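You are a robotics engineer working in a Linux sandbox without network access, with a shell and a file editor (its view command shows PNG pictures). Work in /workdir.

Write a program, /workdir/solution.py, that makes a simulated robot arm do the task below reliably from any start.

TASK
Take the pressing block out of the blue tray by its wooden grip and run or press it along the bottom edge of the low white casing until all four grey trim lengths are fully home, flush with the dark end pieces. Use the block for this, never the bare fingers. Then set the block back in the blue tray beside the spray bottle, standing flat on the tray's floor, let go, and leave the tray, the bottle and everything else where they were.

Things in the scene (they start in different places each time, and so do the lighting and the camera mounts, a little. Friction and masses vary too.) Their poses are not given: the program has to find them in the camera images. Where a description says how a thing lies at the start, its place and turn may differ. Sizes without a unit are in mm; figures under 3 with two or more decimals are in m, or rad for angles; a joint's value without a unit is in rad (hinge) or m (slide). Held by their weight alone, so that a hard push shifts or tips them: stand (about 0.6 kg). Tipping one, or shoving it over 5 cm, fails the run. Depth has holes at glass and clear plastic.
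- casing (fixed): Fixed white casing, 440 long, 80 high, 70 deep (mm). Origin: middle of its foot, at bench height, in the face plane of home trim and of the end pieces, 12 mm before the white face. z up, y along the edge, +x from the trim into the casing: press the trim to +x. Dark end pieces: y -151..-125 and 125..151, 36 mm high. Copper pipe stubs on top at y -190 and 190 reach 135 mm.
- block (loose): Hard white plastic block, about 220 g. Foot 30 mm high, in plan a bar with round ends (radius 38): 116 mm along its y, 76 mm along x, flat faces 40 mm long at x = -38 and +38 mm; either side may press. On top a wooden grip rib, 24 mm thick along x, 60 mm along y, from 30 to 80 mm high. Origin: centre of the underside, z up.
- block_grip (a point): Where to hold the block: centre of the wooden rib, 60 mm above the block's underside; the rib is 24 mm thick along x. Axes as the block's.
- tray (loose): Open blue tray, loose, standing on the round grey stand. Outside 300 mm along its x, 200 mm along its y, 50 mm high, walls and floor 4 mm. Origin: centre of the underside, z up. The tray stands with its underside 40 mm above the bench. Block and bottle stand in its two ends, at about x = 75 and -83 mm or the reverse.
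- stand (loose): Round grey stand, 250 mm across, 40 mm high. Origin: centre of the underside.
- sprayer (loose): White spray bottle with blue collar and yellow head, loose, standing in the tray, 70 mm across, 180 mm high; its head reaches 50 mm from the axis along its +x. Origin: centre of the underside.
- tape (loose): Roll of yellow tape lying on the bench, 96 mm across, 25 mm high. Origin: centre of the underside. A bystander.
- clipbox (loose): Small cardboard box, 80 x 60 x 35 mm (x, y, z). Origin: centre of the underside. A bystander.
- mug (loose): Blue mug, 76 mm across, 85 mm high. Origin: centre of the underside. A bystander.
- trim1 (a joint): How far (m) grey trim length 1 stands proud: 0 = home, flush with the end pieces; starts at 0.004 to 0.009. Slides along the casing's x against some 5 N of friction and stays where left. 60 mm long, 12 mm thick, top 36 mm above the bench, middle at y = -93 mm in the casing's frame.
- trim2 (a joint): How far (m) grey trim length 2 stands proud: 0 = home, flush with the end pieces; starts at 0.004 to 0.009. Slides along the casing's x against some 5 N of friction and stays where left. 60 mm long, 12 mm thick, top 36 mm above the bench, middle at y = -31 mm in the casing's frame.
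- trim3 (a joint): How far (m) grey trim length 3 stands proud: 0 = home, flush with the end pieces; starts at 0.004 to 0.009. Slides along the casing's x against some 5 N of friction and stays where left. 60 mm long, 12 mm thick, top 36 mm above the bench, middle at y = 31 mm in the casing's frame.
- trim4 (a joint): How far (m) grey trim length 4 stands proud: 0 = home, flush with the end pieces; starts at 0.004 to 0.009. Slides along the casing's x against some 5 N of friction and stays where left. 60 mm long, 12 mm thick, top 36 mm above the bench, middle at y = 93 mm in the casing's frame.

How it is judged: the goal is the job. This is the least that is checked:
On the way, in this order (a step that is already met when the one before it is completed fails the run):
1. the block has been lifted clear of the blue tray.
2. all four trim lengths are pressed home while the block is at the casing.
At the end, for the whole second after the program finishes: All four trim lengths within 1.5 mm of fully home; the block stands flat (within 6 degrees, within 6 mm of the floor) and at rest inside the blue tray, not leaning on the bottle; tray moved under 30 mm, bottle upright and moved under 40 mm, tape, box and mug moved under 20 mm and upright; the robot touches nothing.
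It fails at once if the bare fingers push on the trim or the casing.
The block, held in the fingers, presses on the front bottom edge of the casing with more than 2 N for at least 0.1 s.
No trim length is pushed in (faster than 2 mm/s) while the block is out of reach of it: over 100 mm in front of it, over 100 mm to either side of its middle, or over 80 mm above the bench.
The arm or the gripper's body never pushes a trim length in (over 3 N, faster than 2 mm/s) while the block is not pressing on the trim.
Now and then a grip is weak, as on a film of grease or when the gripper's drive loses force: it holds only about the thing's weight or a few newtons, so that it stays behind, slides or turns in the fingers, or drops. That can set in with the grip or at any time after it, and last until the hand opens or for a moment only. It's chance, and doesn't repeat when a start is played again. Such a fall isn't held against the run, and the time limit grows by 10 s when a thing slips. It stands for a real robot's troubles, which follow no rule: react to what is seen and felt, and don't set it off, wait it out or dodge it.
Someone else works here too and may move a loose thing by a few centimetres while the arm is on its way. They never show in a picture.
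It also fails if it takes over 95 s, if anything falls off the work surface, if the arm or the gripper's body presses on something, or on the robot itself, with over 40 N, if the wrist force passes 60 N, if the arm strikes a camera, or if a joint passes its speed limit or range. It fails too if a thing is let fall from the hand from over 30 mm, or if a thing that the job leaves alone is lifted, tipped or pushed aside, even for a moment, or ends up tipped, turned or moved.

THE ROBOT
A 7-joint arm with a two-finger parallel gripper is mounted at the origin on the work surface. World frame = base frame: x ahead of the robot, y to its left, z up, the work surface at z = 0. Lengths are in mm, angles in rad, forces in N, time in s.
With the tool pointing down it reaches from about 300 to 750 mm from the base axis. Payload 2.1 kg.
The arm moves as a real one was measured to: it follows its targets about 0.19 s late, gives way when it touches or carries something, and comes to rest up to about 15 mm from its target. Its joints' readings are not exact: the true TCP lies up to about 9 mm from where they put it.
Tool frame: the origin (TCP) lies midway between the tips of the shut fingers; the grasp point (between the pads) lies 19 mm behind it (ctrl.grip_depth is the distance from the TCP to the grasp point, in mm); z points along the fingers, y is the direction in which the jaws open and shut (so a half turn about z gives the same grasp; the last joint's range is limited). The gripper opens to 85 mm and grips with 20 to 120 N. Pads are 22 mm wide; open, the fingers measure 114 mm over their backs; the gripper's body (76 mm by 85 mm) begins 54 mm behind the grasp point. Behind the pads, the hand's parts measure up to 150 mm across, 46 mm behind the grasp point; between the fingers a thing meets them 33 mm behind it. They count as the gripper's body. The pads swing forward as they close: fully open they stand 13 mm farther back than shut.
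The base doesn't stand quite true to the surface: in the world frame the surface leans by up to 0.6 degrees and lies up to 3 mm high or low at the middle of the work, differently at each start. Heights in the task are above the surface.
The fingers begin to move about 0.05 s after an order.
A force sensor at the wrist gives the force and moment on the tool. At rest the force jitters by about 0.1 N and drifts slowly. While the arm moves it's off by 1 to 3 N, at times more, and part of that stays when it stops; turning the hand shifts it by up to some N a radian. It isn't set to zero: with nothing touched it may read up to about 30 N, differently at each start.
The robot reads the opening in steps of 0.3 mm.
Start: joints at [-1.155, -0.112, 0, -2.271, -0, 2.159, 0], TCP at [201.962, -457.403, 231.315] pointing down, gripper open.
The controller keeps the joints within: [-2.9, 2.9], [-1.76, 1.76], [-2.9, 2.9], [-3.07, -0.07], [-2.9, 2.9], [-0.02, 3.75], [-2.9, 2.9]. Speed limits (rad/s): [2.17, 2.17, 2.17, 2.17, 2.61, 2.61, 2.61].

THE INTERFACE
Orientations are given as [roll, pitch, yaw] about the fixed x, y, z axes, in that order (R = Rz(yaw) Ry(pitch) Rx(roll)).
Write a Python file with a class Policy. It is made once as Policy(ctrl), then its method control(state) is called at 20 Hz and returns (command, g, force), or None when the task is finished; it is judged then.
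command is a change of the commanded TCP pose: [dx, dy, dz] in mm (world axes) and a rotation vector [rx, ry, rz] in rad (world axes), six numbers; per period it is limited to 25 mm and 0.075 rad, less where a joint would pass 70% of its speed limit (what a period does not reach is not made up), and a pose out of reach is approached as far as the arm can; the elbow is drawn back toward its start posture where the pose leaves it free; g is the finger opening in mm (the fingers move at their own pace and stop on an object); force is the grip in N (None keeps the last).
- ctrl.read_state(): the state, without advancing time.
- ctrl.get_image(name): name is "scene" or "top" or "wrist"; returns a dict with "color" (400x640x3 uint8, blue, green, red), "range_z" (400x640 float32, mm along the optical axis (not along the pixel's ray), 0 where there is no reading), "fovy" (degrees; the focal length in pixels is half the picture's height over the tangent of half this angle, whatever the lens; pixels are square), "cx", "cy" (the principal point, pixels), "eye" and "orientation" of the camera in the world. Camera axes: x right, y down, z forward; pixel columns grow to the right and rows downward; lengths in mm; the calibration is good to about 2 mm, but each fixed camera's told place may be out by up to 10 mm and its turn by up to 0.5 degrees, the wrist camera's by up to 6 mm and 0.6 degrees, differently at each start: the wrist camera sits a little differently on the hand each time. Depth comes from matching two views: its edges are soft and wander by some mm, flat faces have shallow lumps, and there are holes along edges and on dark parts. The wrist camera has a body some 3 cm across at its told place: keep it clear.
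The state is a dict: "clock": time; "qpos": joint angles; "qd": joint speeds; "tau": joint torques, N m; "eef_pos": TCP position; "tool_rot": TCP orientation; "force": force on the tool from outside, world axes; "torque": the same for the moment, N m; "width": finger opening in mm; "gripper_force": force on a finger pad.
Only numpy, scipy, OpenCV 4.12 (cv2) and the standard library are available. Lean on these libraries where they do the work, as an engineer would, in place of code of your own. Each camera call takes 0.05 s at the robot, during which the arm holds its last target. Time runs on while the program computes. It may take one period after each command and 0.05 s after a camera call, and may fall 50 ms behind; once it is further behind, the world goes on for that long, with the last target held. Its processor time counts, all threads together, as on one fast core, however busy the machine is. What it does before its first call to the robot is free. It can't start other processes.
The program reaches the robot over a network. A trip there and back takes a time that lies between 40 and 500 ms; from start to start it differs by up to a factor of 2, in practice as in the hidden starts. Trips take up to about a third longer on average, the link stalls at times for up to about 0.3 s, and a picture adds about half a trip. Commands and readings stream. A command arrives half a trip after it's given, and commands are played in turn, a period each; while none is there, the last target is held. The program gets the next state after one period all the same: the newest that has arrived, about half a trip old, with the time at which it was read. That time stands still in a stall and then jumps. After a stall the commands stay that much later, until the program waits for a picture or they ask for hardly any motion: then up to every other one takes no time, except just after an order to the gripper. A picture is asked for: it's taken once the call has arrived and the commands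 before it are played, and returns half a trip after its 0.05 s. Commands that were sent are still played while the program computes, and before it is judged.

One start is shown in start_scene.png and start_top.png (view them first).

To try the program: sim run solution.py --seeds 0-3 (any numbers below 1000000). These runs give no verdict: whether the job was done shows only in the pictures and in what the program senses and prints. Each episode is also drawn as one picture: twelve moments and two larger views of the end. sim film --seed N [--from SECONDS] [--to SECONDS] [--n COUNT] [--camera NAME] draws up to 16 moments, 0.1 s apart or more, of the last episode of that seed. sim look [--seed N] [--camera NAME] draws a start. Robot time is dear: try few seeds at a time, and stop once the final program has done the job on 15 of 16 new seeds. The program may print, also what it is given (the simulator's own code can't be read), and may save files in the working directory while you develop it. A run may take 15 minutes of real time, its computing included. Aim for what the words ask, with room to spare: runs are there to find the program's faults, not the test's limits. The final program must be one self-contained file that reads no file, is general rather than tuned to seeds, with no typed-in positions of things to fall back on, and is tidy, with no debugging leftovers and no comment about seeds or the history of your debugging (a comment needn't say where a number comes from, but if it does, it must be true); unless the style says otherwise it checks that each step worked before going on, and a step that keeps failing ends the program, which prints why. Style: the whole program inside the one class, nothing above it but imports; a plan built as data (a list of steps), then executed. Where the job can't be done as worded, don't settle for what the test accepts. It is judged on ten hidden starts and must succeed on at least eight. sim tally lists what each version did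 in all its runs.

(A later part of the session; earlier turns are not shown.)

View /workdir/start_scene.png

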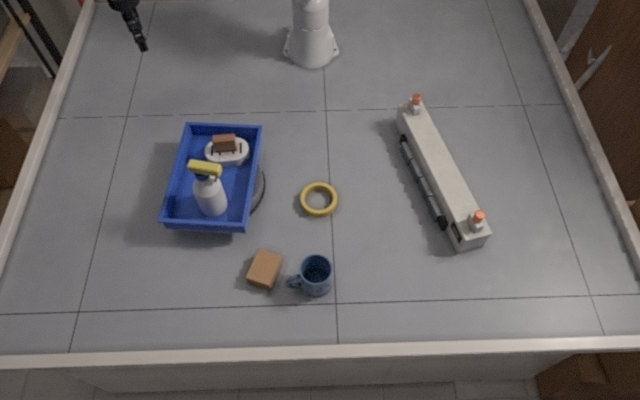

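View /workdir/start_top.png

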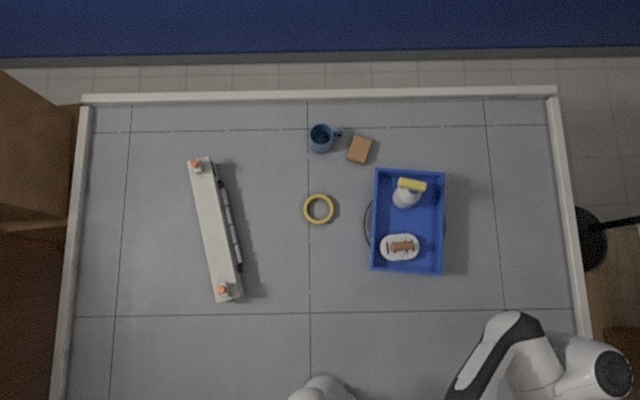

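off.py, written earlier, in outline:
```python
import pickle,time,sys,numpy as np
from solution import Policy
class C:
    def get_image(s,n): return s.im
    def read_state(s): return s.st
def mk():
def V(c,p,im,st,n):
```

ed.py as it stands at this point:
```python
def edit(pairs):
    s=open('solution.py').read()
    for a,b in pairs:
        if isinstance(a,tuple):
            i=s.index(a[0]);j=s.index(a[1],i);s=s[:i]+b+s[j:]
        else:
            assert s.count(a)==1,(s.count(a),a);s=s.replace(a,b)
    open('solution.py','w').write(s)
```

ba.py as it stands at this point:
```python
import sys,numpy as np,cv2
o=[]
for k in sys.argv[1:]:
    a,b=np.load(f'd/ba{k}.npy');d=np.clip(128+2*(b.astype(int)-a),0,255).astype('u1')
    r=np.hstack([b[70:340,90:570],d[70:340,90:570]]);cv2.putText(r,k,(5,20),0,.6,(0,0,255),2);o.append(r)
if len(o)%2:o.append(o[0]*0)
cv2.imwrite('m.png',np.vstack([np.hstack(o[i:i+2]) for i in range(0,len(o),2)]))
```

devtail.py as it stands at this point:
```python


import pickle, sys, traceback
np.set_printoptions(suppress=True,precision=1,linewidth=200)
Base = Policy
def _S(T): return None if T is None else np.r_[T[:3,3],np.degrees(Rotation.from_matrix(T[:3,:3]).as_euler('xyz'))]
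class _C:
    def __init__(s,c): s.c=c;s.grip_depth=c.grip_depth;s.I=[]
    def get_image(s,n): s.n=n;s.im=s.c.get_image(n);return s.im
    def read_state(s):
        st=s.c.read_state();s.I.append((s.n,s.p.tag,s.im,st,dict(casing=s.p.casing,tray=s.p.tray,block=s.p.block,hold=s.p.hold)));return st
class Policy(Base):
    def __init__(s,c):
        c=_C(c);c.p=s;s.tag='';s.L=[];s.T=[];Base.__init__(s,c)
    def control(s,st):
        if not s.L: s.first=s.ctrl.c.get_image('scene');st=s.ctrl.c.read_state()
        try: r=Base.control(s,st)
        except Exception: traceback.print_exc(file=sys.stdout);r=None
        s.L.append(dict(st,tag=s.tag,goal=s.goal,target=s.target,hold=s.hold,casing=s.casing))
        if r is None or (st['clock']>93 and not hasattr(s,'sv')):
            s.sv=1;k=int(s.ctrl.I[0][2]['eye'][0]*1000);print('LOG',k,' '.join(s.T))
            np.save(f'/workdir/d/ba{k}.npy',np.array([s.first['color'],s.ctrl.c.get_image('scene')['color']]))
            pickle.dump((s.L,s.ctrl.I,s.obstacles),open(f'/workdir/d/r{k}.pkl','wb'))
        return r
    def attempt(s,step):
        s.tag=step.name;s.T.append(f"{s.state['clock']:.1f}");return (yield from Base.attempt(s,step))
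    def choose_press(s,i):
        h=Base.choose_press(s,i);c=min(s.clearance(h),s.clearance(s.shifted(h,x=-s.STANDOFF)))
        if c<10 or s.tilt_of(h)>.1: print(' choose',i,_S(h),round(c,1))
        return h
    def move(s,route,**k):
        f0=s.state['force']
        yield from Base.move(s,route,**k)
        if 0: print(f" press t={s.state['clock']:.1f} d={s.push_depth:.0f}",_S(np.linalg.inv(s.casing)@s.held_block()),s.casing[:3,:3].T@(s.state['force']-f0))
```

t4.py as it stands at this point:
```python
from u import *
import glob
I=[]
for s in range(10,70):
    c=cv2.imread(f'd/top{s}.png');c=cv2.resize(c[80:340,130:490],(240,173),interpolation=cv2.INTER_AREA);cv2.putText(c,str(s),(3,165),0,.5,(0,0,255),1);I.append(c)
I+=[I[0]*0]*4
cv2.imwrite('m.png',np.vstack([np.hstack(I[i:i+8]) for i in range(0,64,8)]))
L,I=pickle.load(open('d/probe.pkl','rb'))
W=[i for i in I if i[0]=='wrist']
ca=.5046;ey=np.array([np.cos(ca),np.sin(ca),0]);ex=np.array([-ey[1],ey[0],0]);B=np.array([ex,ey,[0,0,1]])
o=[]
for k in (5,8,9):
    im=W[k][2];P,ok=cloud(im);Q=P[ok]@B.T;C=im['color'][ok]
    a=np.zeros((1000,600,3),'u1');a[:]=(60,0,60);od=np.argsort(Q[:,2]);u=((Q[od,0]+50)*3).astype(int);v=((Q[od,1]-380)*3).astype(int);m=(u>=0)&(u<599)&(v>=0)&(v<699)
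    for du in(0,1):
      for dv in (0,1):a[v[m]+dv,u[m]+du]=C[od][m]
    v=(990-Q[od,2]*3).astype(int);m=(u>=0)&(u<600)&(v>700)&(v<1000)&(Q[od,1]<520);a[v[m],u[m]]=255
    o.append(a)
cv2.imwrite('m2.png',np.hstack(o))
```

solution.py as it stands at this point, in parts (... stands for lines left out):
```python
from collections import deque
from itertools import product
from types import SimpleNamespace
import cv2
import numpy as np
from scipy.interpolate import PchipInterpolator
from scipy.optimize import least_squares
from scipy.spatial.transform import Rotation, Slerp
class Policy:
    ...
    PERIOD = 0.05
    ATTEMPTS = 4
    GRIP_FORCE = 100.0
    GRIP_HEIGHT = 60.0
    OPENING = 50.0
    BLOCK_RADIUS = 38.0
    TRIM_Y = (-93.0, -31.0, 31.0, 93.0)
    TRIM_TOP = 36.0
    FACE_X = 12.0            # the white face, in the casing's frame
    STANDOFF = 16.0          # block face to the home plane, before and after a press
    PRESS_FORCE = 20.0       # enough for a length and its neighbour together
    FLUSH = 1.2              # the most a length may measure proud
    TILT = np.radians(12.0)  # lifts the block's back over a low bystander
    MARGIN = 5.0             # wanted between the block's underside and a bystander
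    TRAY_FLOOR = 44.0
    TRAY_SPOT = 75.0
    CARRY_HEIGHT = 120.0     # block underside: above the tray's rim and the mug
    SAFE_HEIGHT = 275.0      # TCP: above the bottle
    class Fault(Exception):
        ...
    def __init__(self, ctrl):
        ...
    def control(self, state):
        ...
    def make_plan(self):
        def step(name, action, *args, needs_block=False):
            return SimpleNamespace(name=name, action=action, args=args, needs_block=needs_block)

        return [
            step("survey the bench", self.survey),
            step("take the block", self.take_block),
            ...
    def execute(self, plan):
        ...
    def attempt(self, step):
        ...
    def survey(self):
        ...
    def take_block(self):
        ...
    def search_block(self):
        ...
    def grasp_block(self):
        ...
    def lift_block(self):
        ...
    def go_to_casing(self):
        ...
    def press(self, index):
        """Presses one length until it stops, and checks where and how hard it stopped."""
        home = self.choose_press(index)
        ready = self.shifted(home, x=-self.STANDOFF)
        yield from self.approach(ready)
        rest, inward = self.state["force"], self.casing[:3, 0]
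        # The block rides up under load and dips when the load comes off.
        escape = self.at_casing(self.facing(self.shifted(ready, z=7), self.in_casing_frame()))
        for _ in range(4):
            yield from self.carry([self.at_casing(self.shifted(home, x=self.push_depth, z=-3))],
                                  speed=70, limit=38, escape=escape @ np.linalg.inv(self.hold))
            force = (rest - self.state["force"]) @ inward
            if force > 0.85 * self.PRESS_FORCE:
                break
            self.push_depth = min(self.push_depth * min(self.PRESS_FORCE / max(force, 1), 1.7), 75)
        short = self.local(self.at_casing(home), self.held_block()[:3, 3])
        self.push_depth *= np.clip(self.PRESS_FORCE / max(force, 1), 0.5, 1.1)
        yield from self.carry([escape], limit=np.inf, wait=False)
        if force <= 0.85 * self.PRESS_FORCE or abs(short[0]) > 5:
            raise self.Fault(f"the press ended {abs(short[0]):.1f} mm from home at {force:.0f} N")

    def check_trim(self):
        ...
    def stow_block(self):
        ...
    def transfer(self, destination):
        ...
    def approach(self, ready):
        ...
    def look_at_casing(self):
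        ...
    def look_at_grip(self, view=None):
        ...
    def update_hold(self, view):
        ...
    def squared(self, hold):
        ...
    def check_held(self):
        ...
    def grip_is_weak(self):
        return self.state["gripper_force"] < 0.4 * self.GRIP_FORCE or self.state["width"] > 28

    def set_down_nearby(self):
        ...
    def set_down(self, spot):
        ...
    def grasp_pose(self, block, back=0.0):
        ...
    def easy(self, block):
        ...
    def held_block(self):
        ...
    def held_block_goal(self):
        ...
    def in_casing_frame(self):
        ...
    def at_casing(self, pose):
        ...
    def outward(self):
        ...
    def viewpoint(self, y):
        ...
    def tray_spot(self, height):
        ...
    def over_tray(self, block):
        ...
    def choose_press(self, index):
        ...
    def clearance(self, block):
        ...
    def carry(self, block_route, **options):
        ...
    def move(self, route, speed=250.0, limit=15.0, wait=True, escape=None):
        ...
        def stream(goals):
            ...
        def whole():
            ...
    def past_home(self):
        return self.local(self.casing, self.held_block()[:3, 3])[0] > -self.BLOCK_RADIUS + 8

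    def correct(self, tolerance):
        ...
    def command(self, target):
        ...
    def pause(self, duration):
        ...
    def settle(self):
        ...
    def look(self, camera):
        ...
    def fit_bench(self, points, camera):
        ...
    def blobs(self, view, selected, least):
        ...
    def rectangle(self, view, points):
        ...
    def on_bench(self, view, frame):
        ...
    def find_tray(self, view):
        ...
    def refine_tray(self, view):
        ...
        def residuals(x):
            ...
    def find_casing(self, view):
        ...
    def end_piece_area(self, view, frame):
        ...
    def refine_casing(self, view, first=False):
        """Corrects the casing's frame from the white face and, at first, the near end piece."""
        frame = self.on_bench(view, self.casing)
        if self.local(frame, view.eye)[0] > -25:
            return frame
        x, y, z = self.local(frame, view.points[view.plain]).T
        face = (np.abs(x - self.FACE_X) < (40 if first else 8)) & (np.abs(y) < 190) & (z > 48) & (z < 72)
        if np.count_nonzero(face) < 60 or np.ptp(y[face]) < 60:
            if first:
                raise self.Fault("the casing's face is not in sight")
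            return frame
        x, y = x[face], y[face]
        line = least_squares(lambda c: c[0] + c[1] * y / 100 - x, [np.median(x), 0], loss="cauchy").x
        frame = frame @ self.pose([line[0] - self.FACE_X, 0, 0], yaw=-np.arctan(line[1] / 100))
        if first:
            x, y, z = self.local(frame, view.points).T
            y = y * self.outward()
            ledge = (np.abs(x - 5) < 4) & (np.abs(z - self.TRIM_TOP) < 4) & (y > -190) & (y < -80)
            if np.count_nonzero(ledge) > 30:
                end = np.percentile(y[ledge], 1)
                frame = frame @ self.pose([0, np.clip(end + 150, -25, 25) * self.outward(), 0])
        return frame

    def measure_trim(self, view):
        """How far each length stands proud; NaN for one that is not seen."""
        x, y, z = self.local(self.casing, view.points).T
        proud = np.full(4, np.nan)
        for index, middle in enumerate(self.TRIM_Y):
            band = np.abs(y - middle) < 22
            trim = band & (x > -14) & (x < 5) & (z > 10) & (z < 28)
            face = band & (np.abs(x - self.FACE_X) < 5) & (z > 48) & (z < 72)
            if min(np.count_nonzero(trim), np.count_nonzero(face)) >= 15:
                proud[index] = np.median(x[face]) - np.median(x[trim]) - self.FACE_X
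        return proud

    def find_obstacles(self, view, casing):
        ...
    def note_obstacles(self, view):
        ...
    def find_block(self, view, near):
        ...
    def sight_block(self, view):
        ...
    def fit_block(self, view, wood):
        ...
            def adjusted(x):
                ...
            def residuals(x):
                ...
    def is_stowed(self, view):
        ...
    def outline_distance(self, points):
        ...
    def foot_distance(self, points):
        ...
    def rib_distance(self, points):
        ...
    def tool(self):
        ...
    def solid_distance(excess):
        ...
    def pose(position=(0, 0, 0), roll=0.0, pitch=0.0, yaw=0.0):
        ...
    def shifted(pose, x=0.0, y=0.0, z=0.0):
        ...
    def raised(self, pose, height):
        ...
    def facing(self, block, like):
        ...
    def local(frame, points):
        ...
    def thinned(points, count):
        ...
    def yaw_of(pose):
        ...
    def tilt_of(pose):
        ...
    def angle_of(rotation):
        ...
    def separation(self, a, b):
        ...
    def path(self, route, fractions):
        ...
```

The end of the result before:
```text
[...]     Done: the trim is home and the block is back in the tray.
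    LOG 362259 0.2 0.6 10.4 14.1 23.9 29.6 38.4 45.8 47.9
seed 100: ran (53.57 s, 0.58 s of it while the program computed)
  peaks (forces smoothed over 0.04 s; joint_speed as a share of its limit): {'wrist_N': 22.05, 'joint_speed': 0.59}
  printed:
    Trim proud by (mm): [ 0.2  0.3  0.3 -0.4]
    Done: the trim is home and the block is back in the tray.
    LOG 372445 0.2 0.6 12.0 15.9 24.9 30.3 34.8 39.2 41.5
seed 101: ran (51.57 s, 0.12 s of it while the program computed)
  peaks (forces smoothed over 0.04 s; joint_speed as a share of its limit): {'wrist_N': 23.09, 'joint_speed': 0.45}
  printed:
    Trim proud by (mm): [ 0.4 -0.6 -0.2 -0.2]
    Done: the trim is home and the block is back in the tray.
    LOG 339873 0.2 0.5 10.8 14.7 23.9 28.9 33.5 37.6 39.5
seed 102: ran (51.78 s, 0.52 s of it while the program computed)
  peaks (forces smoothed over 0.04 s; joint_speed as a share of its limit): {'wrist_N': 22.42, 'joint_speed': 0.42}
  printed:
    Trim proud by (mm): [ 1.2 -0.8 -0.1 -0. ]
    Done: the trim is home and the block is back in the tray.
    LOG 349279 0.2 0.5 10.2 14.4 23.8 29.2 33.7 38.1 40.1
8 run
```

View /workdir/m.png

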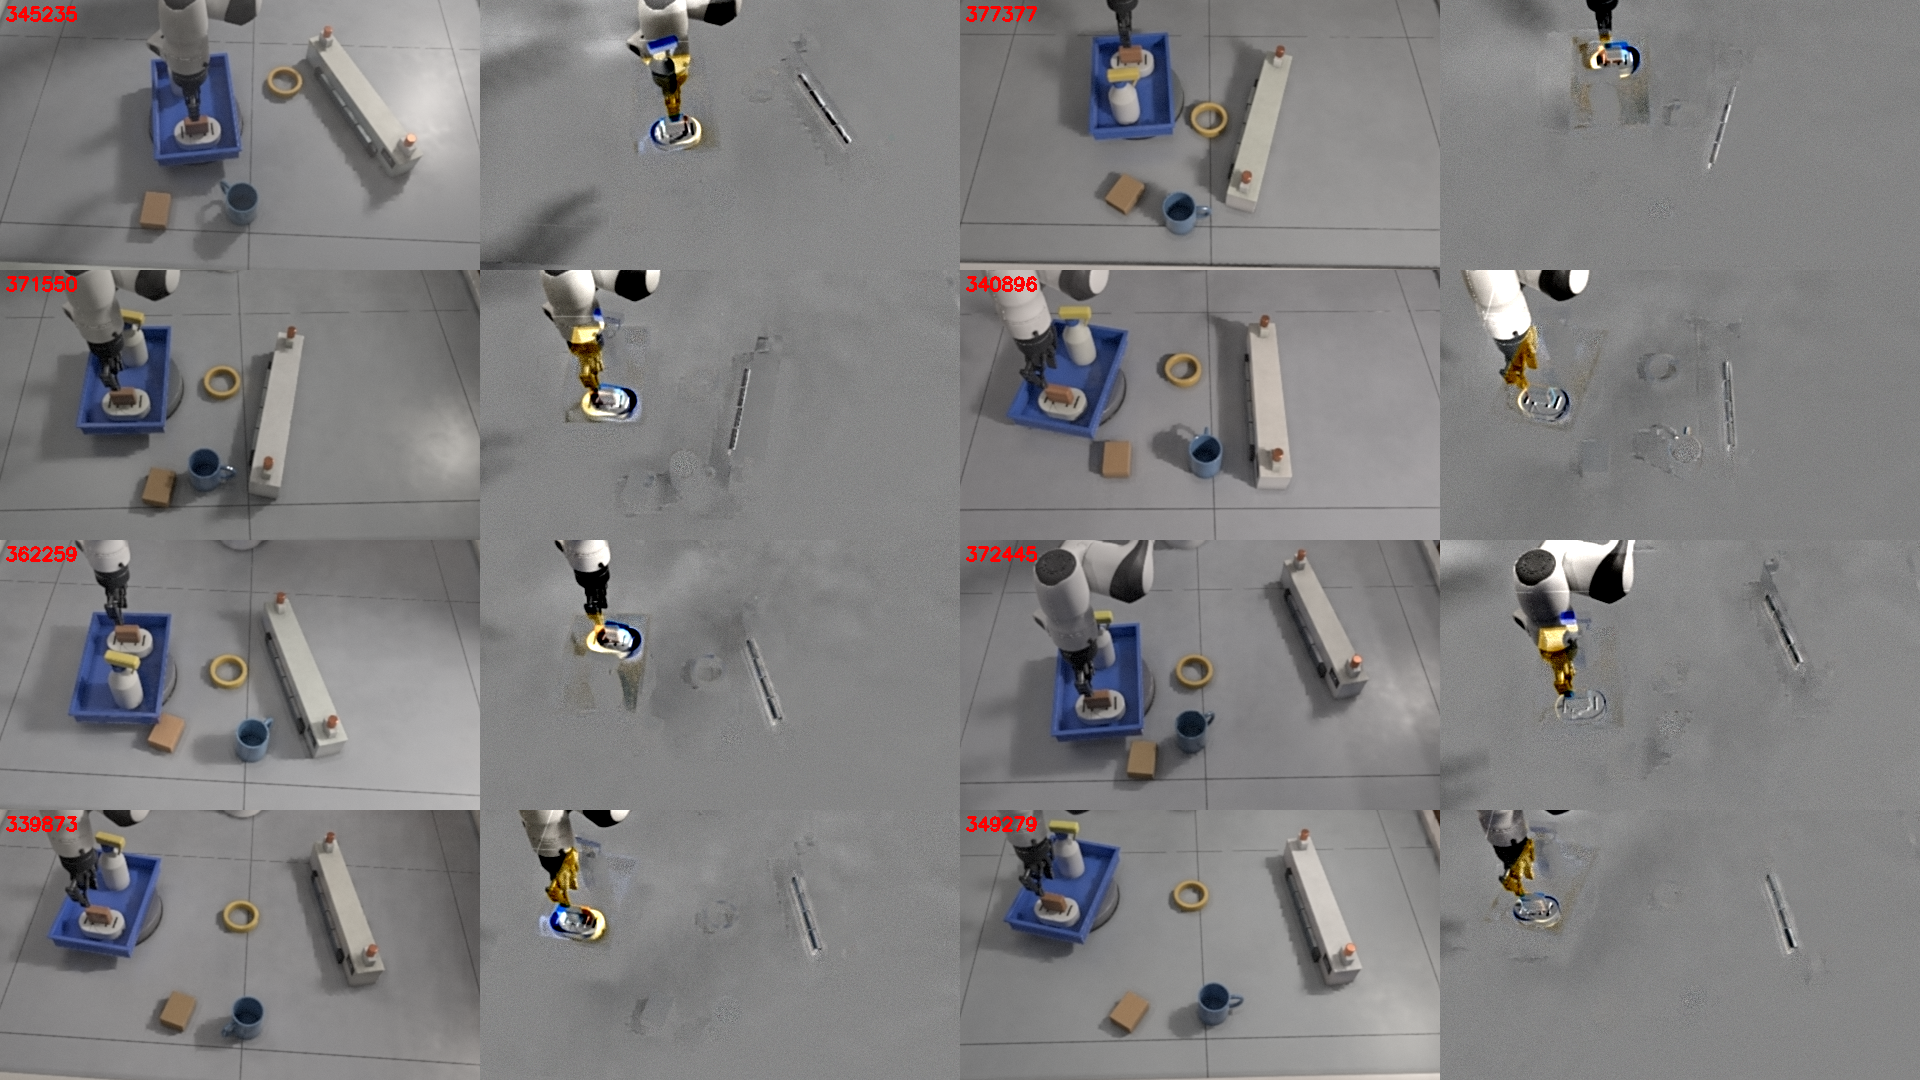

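```bash
cd /workdir; cat > t6.py <<'E'
from off import *
import glob,cv2
A=[];B=[];Cc=[];D=[]
for f in sorted(glob.glob('d/r*.pkl')):
    L,I,O=pickle.load(open(f,'rb'))
    out=[]
    for i in range(4):
        q=[l for l in L if l['tag']==f'press trim {i+1}' and l['hold'] is not None]
        if not q: continue
        Z=[S(np.linalg.inv(l['casing'])@Policy.pose(l['eef_pos'],*l['tool_rot'])@l['hold']) for l in q]
        z=max(Z,key=lambda z:z[0]);out.append(z[[0,2,4]])
    print(f,*out)
    for n,tag,im,st,k in I:
        if tag=='check the trim':
            c,p=mk();v=V(c,p,im,st,n);p.casing=k['casing'];p.casing=p.refine_casing(v)
            x,y,z=p.local(p.casing,v.points).T
            a=p.measure_trim(v)
            b=[-np.median(x[(abs(y-m)<27)&(x>-14)&(x<5)&(z>8)&(z<30)]) for m in p.TRIM_Y]
            cc=[np.mean(x[(abs(y-m)<28)&(abs(x-12)<5)&(z>42)&(z<74)])-12-np.mean(x[(abs(y-m)<28)&(x>-14)&(x<5)&(z>8)&(z<30)]) for m in p.TRIM_Y]
            A.append(a);B.append(b);Cc.append(cc)
            if '349279' in f: cv2.imwrite('m.png',cv2.resize(im['color'][:,280:560],None,fx=3,fy=3))
np.set_printoptions(precision=2)
for M in(A,B,Cc):M=np.array(M);print(M.mean(0),M.std(0),M.max(0))
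E
python3 t6.py
```

View /workdir/m.png

```text
d/r339873.pkl [-35.   12.   -1.3] [-35.4  12.9  -1.1] [-35.7  13.2  -0.6] [-36.   13.7  -0.3]
d/r340896.pkl [-35.2  15.8  -2.8] [-35.9  13.   -1.4] [-36.   13.2  -0.5] [-36.2  13.8  -0.2]
d/r345235.pkl [-35.8  12.7  -1.9] [-35.7  12.1  -1. ] [-35.9  12.5  -0.4] [-36.4  36.9 -14.1]
d/r346603.pkl [-35.9  13.3  -2.5] [-35.9  10.6  -0.9] [-35.6  11.6  -0.5] [-36.   11.8   0. ]
d/r349220.pkl [-35.9  10.6  -2.3] [-35.9  13.3  -1.5] [-36.2  13.6  -0.8] [-36.2  11.9  -0.6]
d/r349279.pkl [-35.7   9.5  -1.2] [-35.9  13.6  -0.4] [-36.   13.9   0.1] [-36.   13.1  -0.4]
d/r352565.pkl [-35.4  14.7  -2. ] [-35.9  13.2  -1.4] [-36.4  13.3  -1.1] [-36.   33.8 -18.5]
d/r354316.pkl [-35.5  12.2  -1.9] [-36.1  13.2  -1. ] [-36.   13.3  -0.8] [-34.   36.2 -14.5]
d/r358864.pkl [-35.1  34.8 -15.2] [-34.8  35.1 -15.5] [-35.4   9.1  -0.6] [-36.   12.8  -0.6]
d/r362259.pkl [-36.5  27.8 -14.4] [-36.1  12.4  -1.4] [-38.3  12.7  -0.8] [-36.5  27.5 -13.9]
d/r368661.pkl [-36.5  11.5  -2.4] [-36.2  13.5  -1.4] [-36.6  12.   -0.9] [-36.5  10.7  -0.5]
d/r371550.pkl [-35.7  10.3  -1.8] [-36.1  14.1  -1.7] [-35.7  31.7 -16.4] [-33.5  32.1 -15.4]
d/r372445.pkl [-36.    9.5  -1.5] [-36.1  13.2  -0.8] [-36.   13.7  -0.4] [-36.5  10.3  -0.5]
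d/r377377.pkl [-36.9   8.9  -1.1] [-34.3  37.1 -15.3] [-32.3  36.5 -14.6]
[ 0.14 -0.12  0.03 -0.15] [0.44 0.42 0.23 0.21] [1.17 0.44 0.61 0.13]
[ 0.06 -0.09 -0.   -0.13] [0.35 0.32 0.17 0.22] [0.71 0.21 0.48 0.28]
[ 0.16 -0.05  0.08 -0.13] [0.43 0.33 0.24 0.2 ] [1.12 0.32 0.61 0.22]
```

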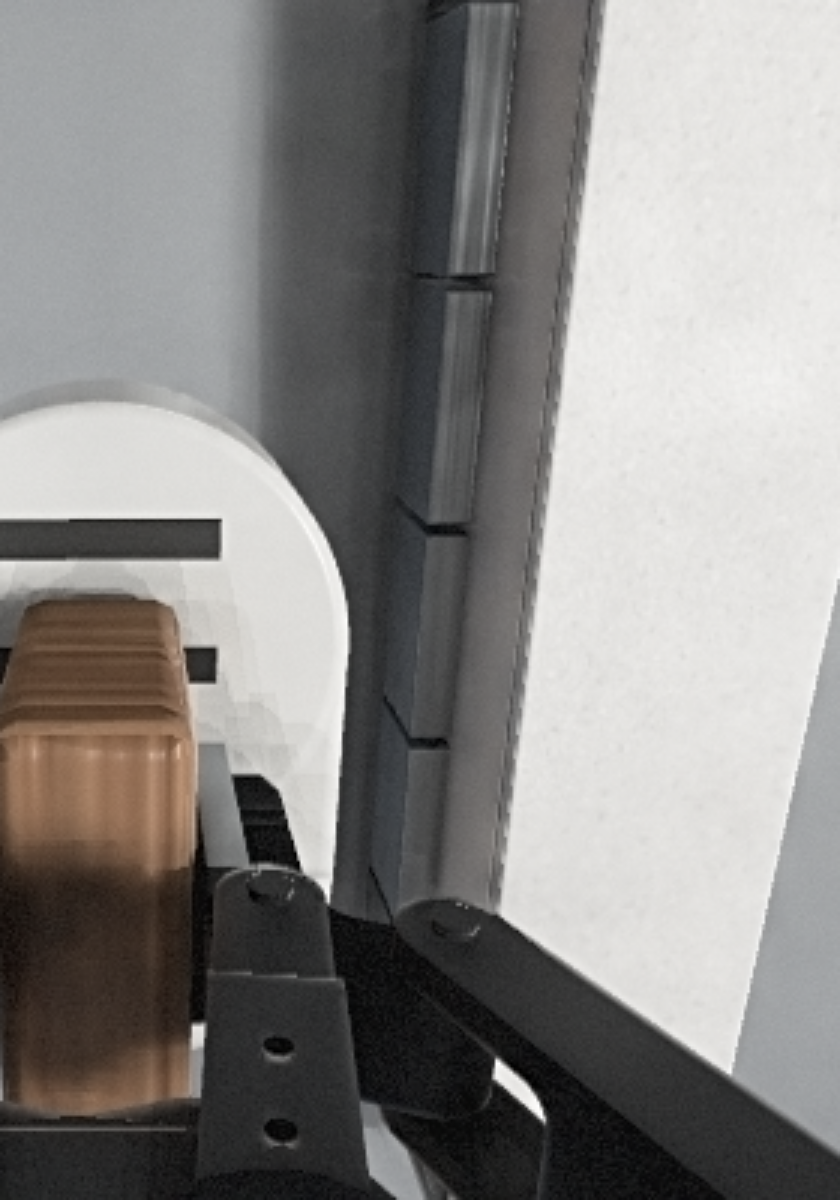

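```bash
cd /workdir; python3 - <<'E'
from ed import edit
edit([
('''        short = self.local(self.at_casing(home), self.held_block()[:3, 3])
''','''        short = home[0, 3] - self.local(self.casing, self.held_block()[:3, 3])[0]
'''),
('''or abs(short[0]) > 5:
            raise self.Fault(f"the press ended {abs(short[0]):.1f} mm from home at {force:.0f} N")''','''or short > 3:
            raise self.Fault(f"the press ended {short:.1f} mm short of home at {force:.0f} N")'''),
('> -self.BLOCK_RADIUS + 8','> -self.BLOCK_RADIUS + 11'),
('< 0.4 * self.GRIP_FORCE','< 0.7 * self.GRIP_FORCE'),
(('            band = np.abs(y - middle)','        return proud'),'''            front = (np.abs(y - middle) < 27) & (x > -14) & (x < 5) & (z > 8) & (z < 30)
            if np.count_nonzero(front) >= 15:
                proud[index] = -np.median(x[front])
'''),
])
E
cat > t7.py <<'E'
from off import *
import glob
for f in sorted(glob.glob('d/r*.pkl')):
    L,I,O=pickle.load(open(f,'rb'))
    b=[k['block'] for n,t,im,st,k in I if t=='take the block'];tr=[k['tray'] for n,t,im,st,k in I if k['tray'] is not None]
    c=[k['casing'] for n,t,im,st,k in I if t.startswith('press') or t.startswith('check')]
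    h=[k['hold'] for n,t,im,st,k in I if k['hold'] is not None]
    print(f[3:9],'blk',[S(x)[:2]-S(b[0])[:2] for x in b[1:4]],'tray',np.ptp([S(x)[:2] for x in tr[1:]],axis=0),'cas',np.array([S(np.linalg.inv(c[0])@x)[0] for x in c[1:6]]),'hold',S(h[0])[:3],np.ptp([x[:3,3] for x in h],axis=0))
E
python3 t7.py | sed 's/array//g'
cat > inj.py <<'E'

Logged = Policy
class Policy(Logged):
    def control(s,st):
        r=Logged.control(s,st)
        if r is None: return r
        if not hasattr(s,'n'): s.n=0;s.mode=MODES[int(s.ctrl.I[0][2]['eye'][0]*1000)]
        if s.n==0 and s.hold is not None and s.tag.startswith(s.mode[0]):
            s.k=getattr(s,'k',0)+1
            if s.k>=s.mode[1]: s.n=1;print(' inject at',st['clock'],st['eef_pos'])
        if 0<s.n<=6: s.n+=1;return r[0],34.,r[2]
        return r
MODES={372445:('carry',30),339873:('press trim 2',20),349279:('put',28),377377:('carry',24)}
E
cat solution.py devtail.py inj.py > devi.py; sim run devi.py --seeds 100,101,102,64 | tee out.txt
```

```text
339873 blk [([ 2.5, -8.8]), ([ 2.8, -6.5]), ([ 3.4, -5. ])] tray [0.7 3.6] cas [-3.1 -0.6  1.8  3.9] hold [-1.1 -1.6 41.6] [0.3 1.  0.3]
340896 blk [([  1.8, -18. ]), ([  2. , -16.3]), ([  2.6, -15. ])] tray [1.1 2.3] cas [-0.3  0.6  1.9  3.5] hold [-1.1 -2.3 43.1] [0.4 1.3 0.3]
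345235 blk [([12.9, -1.8]), ([12.9,  0.4]), ([13.1,  1.4])] tray [1.2 3. ] cas [-2.3 -0.4  1.8  3.7] hold [-0.4 -2.3 43.6] [0.3 1.2 0.1]
346603 blk [([ 12.9, -24.6]), ([ 13.2, -21.9]), ([ 12.8, -20.4])] tray [0.3 2. ] cas [-2.4 -1.7 -0.1  1.8  3.7] hold [-3.2  2.8 44.1] [0.2 1.1 0.2]
349220 blk [([  0.6, -13.2]), ([ -0.3, -10.4]), ([-0.7, -9.1])] tray [0.8 2.7] cas [-2.1 -0.2  1.4  3.1] hold [-1.9 -1.7 43.8] [0.4 1.4 0.2]
349279 blk [([ -7.8, -12.5]), ([-8.4, -9.9]), ([-7.9, -8.6])] tray [2.2 2.9] cas [-3.2 -1.2  1.2  3.2] hold [-1.5 -0.7 41.2] [0.9 1.4 4.1]
352565 blk [([ 7.3, -3.6]), ([ 9.2, -0.9]), ([9.4, 0.4])] tray [1.4 4.1] cas [-1.7 -0.2  1.8  1.8] hold [-2.9 -3.4 44.3] [0.5 0.6 0.2]
354316 blk [([ 12.1, -11.3]), ([13.4, -9. ]), ([14.1, -7.5])] tray [2.4 2.9] cas [-2.5 -0.2  0.9  0.9] hold [-1.3  2.6 41.4] [0.6 1.1 0.2]
358864 blk [([  8.4, -23.8]), ([  9.7, -20.9]), ([  9.5, -19.9])] tray [1.7 3.1] cas [0.2 0.2 2.3 3.2] hold [-1.5 -0.1 42.2] [1.2 1.4 0.2]
362259 blk [([ -2.1, -13. ]), ([-2.1, -9.3]), ([-1.7, -7.3])] tray [0.2 3.8] cas [-0.1  0.3  2.9  2.9] hold [-2.9  2.9 44.1] [0.4 1.  0.1]
368661 blk [([  3.2, -11.9]), ([  2.3, -10.3]), ([ 2.4, -9.3])] tray [0.9 2.3] cas [-2.3 -0.9  1.1  2.8] hold [-3.1  1.9 43.9] [1.2 0.6 0.3]
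371550 blk [([ 17.3, -12.9]), ([ 18.1, -10.8]), ([17.3, -9.3])] tray [0.3 3.1] cas [-2.  -0.7 -0.7 -0.7 -0.7] hold [-1.3  0.  43.3] [0.5 0.9 0.3]
372445 blk [([9.5, 1. ]), ([10. ,  3.5]), ([9.8, 4.9])] tray [0.4 3. ] cas [-1.7 -0.1  1.5  3.4] hold [-2.4 -0.6 40.9] [0.2 0.9 0.2]
377377 blk [([ -2.2, -13.2]), ([ -1.5, -10.5]), ([-0.7, -8.8])] tray [0.9 3.1] cas [-3.7 -3.7 -3.7 -3.7 -3.7] hold [-1.5  0.8 43. ] [0.6 0.7 0.2]
seed 100: ran (68.65 s, 0.16 s of it while the program computed)
  peaks (forces smoothed over 0.04 s; joint_speed as a share of its limit): {'wrist_N': 23.13, 'joint_speed': 0.65}
  printed:
     inject at 13.7417 [ 684.5 -109.9  158.6]
    14.5 s, carry it to the casing: the block is out of the fingers
    Trim proud by (mm): [ 0.4  0.3  0.  -0.2]
    Done: the trim is home and the block is back in the tray.
    LOG 372445 0.2 0.6 12.1 29.4 38.4 44.0 48.5 52.9 55.2
seed 101: ran (66.68 s, 0.28 s of it while the program computed)
  peaks (forces smoothed over 0.04 s; joint_speed as a share of its limit): {'wrist_N': 23.96, 'joint_speed': 0.45}
  printed:
     inject at 24.1917 [529.1 203.9  50.8]
    29.5 s, press trim 2: the block slipped in the fingers
    Trim proud by (mm): [ 0.4 -0.2 -0.1 -0.1]
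    Done: the trim is home and the block is back in the tray.
    LOG 339873 0.2 0.5 10.9 14.8 23.2 43.2 48.3 52.6 54.5
seed 102: ran (63.15 s, 0.53 s of it while the program computed)
  peaks (forces smoothed over 0.04 s; joint_speed as a share of its limit): {'wrist_N': 22.1, 'joint_speed': 0.42}
  printed:
    Trim proud by (mm): [ 0.7 -0.7  0.  -0. ]
     inject at 41.4667 [540.9  53.9 165.6]
    42.1 s, put the block back: the block is out of the fingers
    Done: the trim is home and the block is back in the tray.
    LOG 349279 0.2 0.5 10.1 14.5 23.9 29.2 33.6 38.1 40.1
seed 64: ran (69.88 s, 0.22 s of it while the program computed)
  peaks (forces smoothed over 0.04 s; joint_speed as a share of its limit): {'wrist_N': 25.32, 'joint_speed': 0.56}
  printed:
     inject at 11.6 [395.7 -45.4 163.1]
    12.2 s, carry it to the casing: the block is out of the fingers
     choose 0 [ -38. -107.   12.    0.    0.    0.] 5.3
     choose 1 [-38.9 -31.   35.9   0.   12.    0. ] 6.1
     choose 2 [-38.9  31.   35.9   0.   12.    0. ] 6.1
     choose 3 [-38. 107.  12.   0.   0.   0.] 5.4
    Trim proud by (mm): [ 0.3 -0.1 -0.1 -0.1]
    Done: the trim is home and the block is back in the tray.
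    LOG 377377 0.2 0.5 10.2 22.6 32.5 41.2 49.0 57.9 59.8
seed 64 drawn, picture: /workdir/pics/film_29_64.png
seed 100 drawn, picture: /workdir/pics/film_29_100.png
seed 101 drawn, picture: /workdir/pics/film_29_101.png
seed 102 drawn, picture: /workdir/pics/film_29_102.png
4 run
```

```bash
cd /workdir; python3 ba.py $(grep LOG out.txt | awk '{print $2}'); python3 - <<'E'
from off import *
import cv2
o=[]
for k,t in((372445,14.5),(339873,26),(349279,42),(377377,12)):
    L,I,O=pickle.load(open(f'd/r{k}.pkl','rb'))
    W=[i for i in I if i[3]['clock']>t][:4]
    r=[]
    for n,tag,im,st,kk in W:
        c=cv2.resize(im['color'],(480,300));cv2.putText(c,f"{n} {st['clock']:.1f}",(5,20),0,.6,(0,0,255),2);r.append(c)
    o.append(np.hstack(r))
cv2.imwrite('m2.png',np.vstack(o))
E
```

View /workdir/m.png

View /workdir/m2.png

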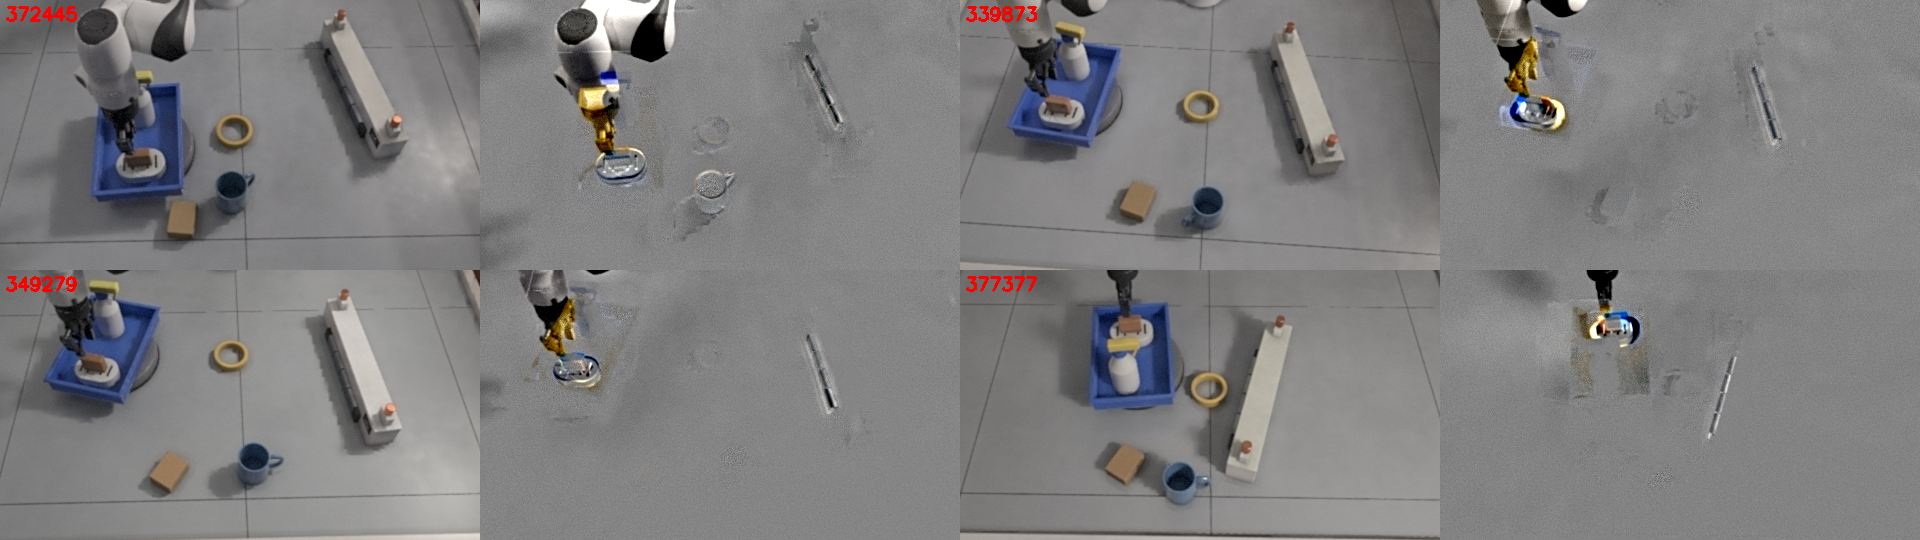

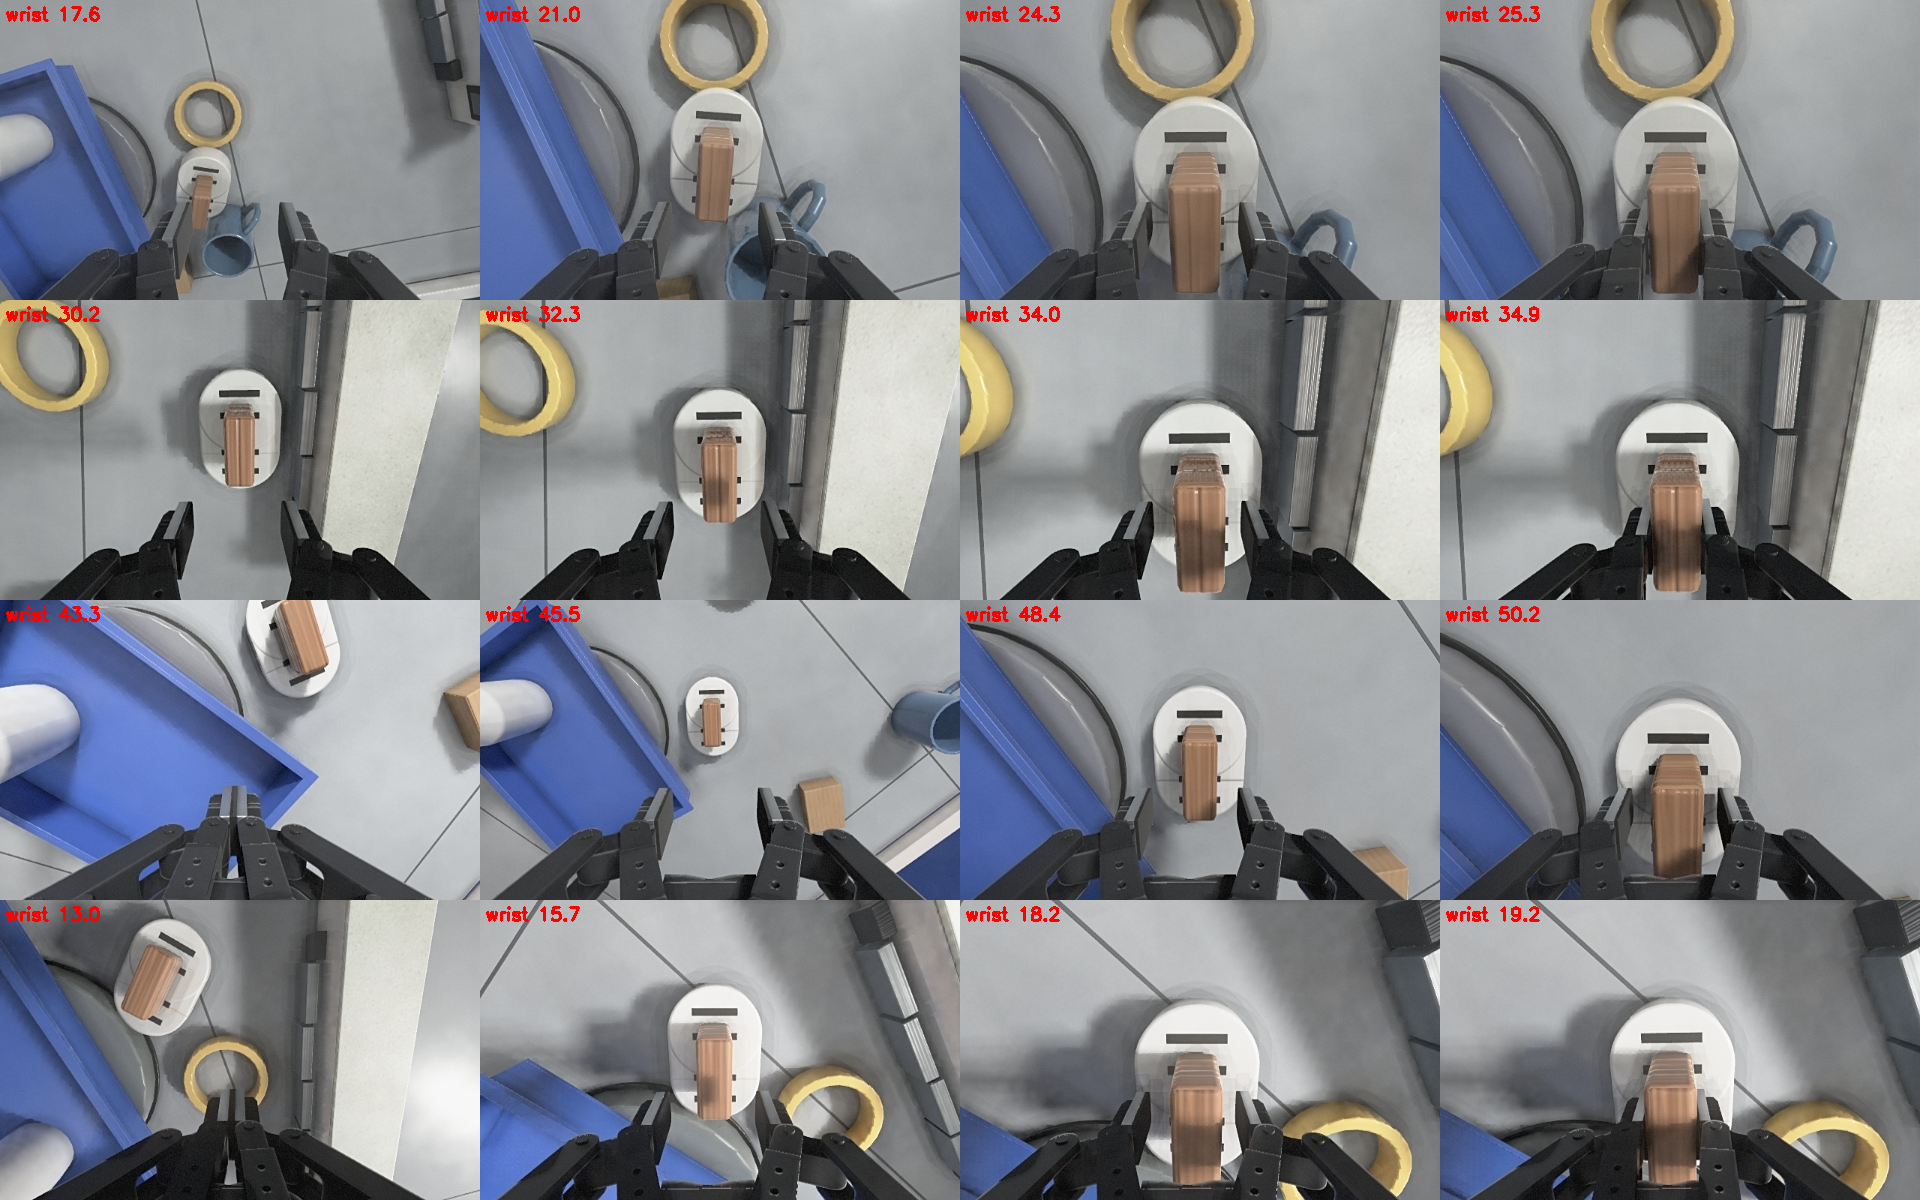

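```bash
cd /workdir; python3 - <<'E'
from ed import edit
edit([
(('        if self.local(frame, view.eye)[0] > -25:','        line = least_squares'),'''        x, y = self.face_points(view, frame, 40 if first else 9)
        if len(x) < 6 or np.ptp(y) < 50:
            if first:
                raise self.Fault("the casing's face is not in sight")
            return frame
'''),
('''    def measure_trim(self, view):''','''    def face_points(self, view, frame, window):
        """x and y of points on the white face or, seen from right above, on its top edge."""
        x, y, z = self.local(frame, view.points[view.plain]).T
        near = (np.abs(x - self.FACE_X) < window) & (np.abs(y) < 170)
        if self.local(frame, view.eye)[0] < -45:
            face = near & (z > 48) & (z < 72)
            return x[face], y[face]
        top = near & (np.abs(z - 80) < 2.5)
        stations = np.arange(-165, 166, 10)
        bands = [top & (np.abs(y - station) < 5) for station in stations]
        seen = [np.count_nonzero(band) > 30 for band in bands]
        return np.array([np.percentile(x[b], 3) for b, ok in zip(bands, seen) if ok]), stations[seen]

    def measure_trim(self, view):'''),
])
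E
cat > t8.py <<'E'
from off import *
import glob,cv2
for f in sorted(glob.glob('d/r*.pkl')):
    L,I,O=pickle.load(open(f,'rb'));c,p=mk()
    v=V(c,p,I[0][2],I[0][3],'top');ca=p.find_casing(v);back=ca@p.pose([94,0,0],yaw=np.pi)
    b=p.blobs(v,v.blue&(v.height>35)&(v.height<100),800)
    out=[]
    for n,tag,im,st,k in I:
        if tag.startswith('press') and k['hold'] is not None:
            w=V(c,p,im,st,n);p.casing=k['casing'];e=p.local(p.casing,w.eye)
            if e[0]<-45:
                p.casing=p.refine_casing(w);w.eye=p.casing[:3,3]
            r=np.linalg.inv(p.casing)@p.refine_casing(w);y=e[1]-40*0
            out.append(f"{'T' if e[0]>-45 else ''}{r[0,3]+r[0,1]*y:.1f}/{S(r)[5]:.1f}")
    print(f[3:9],p.end_piece_area(v,ca),p.end_piece_area(v,back),np.array(p.rectangle(v,b[0])[1]),*out[:7])
R=[]
for s in range(10,70):
    h=cv2.cvtColor(cv2.imread(f'd/top{s}.png'),cv2.COLOR_BGR2HSV);m=((h[...,0]>=108)&(h[...,0]<=122)&(h[...,1]>70)).astype('u1');m[:110]=0
    n,l,a,_=cv2.connectedComponentsWithStats(cv2.dilate(m,np.ones((3,3),'u1')));i=1+a[1:,4].argmax()
    R.append((*sorted(np.round(cv2.minAreaRect(np.argwhere(l==i).astype('f4'))[1]).tolist()),s))
print(sorted(R)[-6:],sorted(R,key=lambda r:r[1])[-6:],R[:3])
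E
python3 t8.py
```

```text
339873 104 0 [327.1 235.1] 0.3/-0.0 -0.1/0.1 -0.0/0.1 0.2/0.1 0.2/0.1 0.0/0.0 0.2/-0.0
340896 78 0 [317.6 225.5] 0.0/0.1 -0.1/0.1 -0.2/0.3 -0.1/0.2
345235 82 0 [315.9 227.1] 0.1/0.1 -0.0/0.1 0.1/0.0 T1.9/0.3
346603 78 2 [325.  219.1] 0.1/0.1 0.1/-0.1 0.1/-0.0 0.1/0.1 0.2/-0.1
349220 93 0 [332.9 223.7] 0.3/-0.1 -0.1/0.2 -0.0/0.2 -0.0/0.1
349279 106 0 [316.4 220.3] 0.2/0.0 -0.1/0.2 -0.0/0.2 0.0/-0.1
352565 84 0 [318.6 230.8] 0.1/0.0 -0.1/0.1 0.0/0.1 T2.3/0.2
354316 89 0 [315.4 222.5] 0.0/0.1 -0.1/0.3 -0.2/0.1 T2.9/-0.0
358864 109 0 [324.1 226.9] T0.4/0.0 T1.7/0.1 0.2/-0.0 -0.0/-0.1
362259 63 0 [318.9 226.3] T0.3/0.1 -0.0/0.2 T2.6/0.2 T2.0/0.2
368661 92 0 [316.9 221.3] 0.1/0.1 -0.0/0.1 -0.2/0.2 -0.1/0.2
371550 65 0 [319.7 217.4] -0.2/0.3 -0.1/0.2 T2.5/0.2 T4.0/-0.0 T4.1/0.1 T4.2/0.0 T4.0/0.2
372445 103 0 [316.8 219.4] 0.0/0.1 -0.1/0.3 0.0/0.1 -0.1/0.1
377377 112 0 [320.3 220.1] 0.0/0.2 T2.0/0.1 T3.6/0.3 -0.0/0.2
[(80.0, 111.0, 58), (80.0, 112.0, 18), (80.0, 113.0, 45), (80.0, 114.0, 68), (81.0, 109.0, 16), (81.0, 114.0, 66)] [(77.0, 113.0, 42), (79.0, 113.0, 43), (80.0, 113.0, 45), (81.0, 114.0, 66), (80.0, 114.0, 68), (79.0, 115.0, 59)] [(74.0, 105.0, 10), (77.0, 109.0, 11), (78.0, 110.0, 12)]
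```

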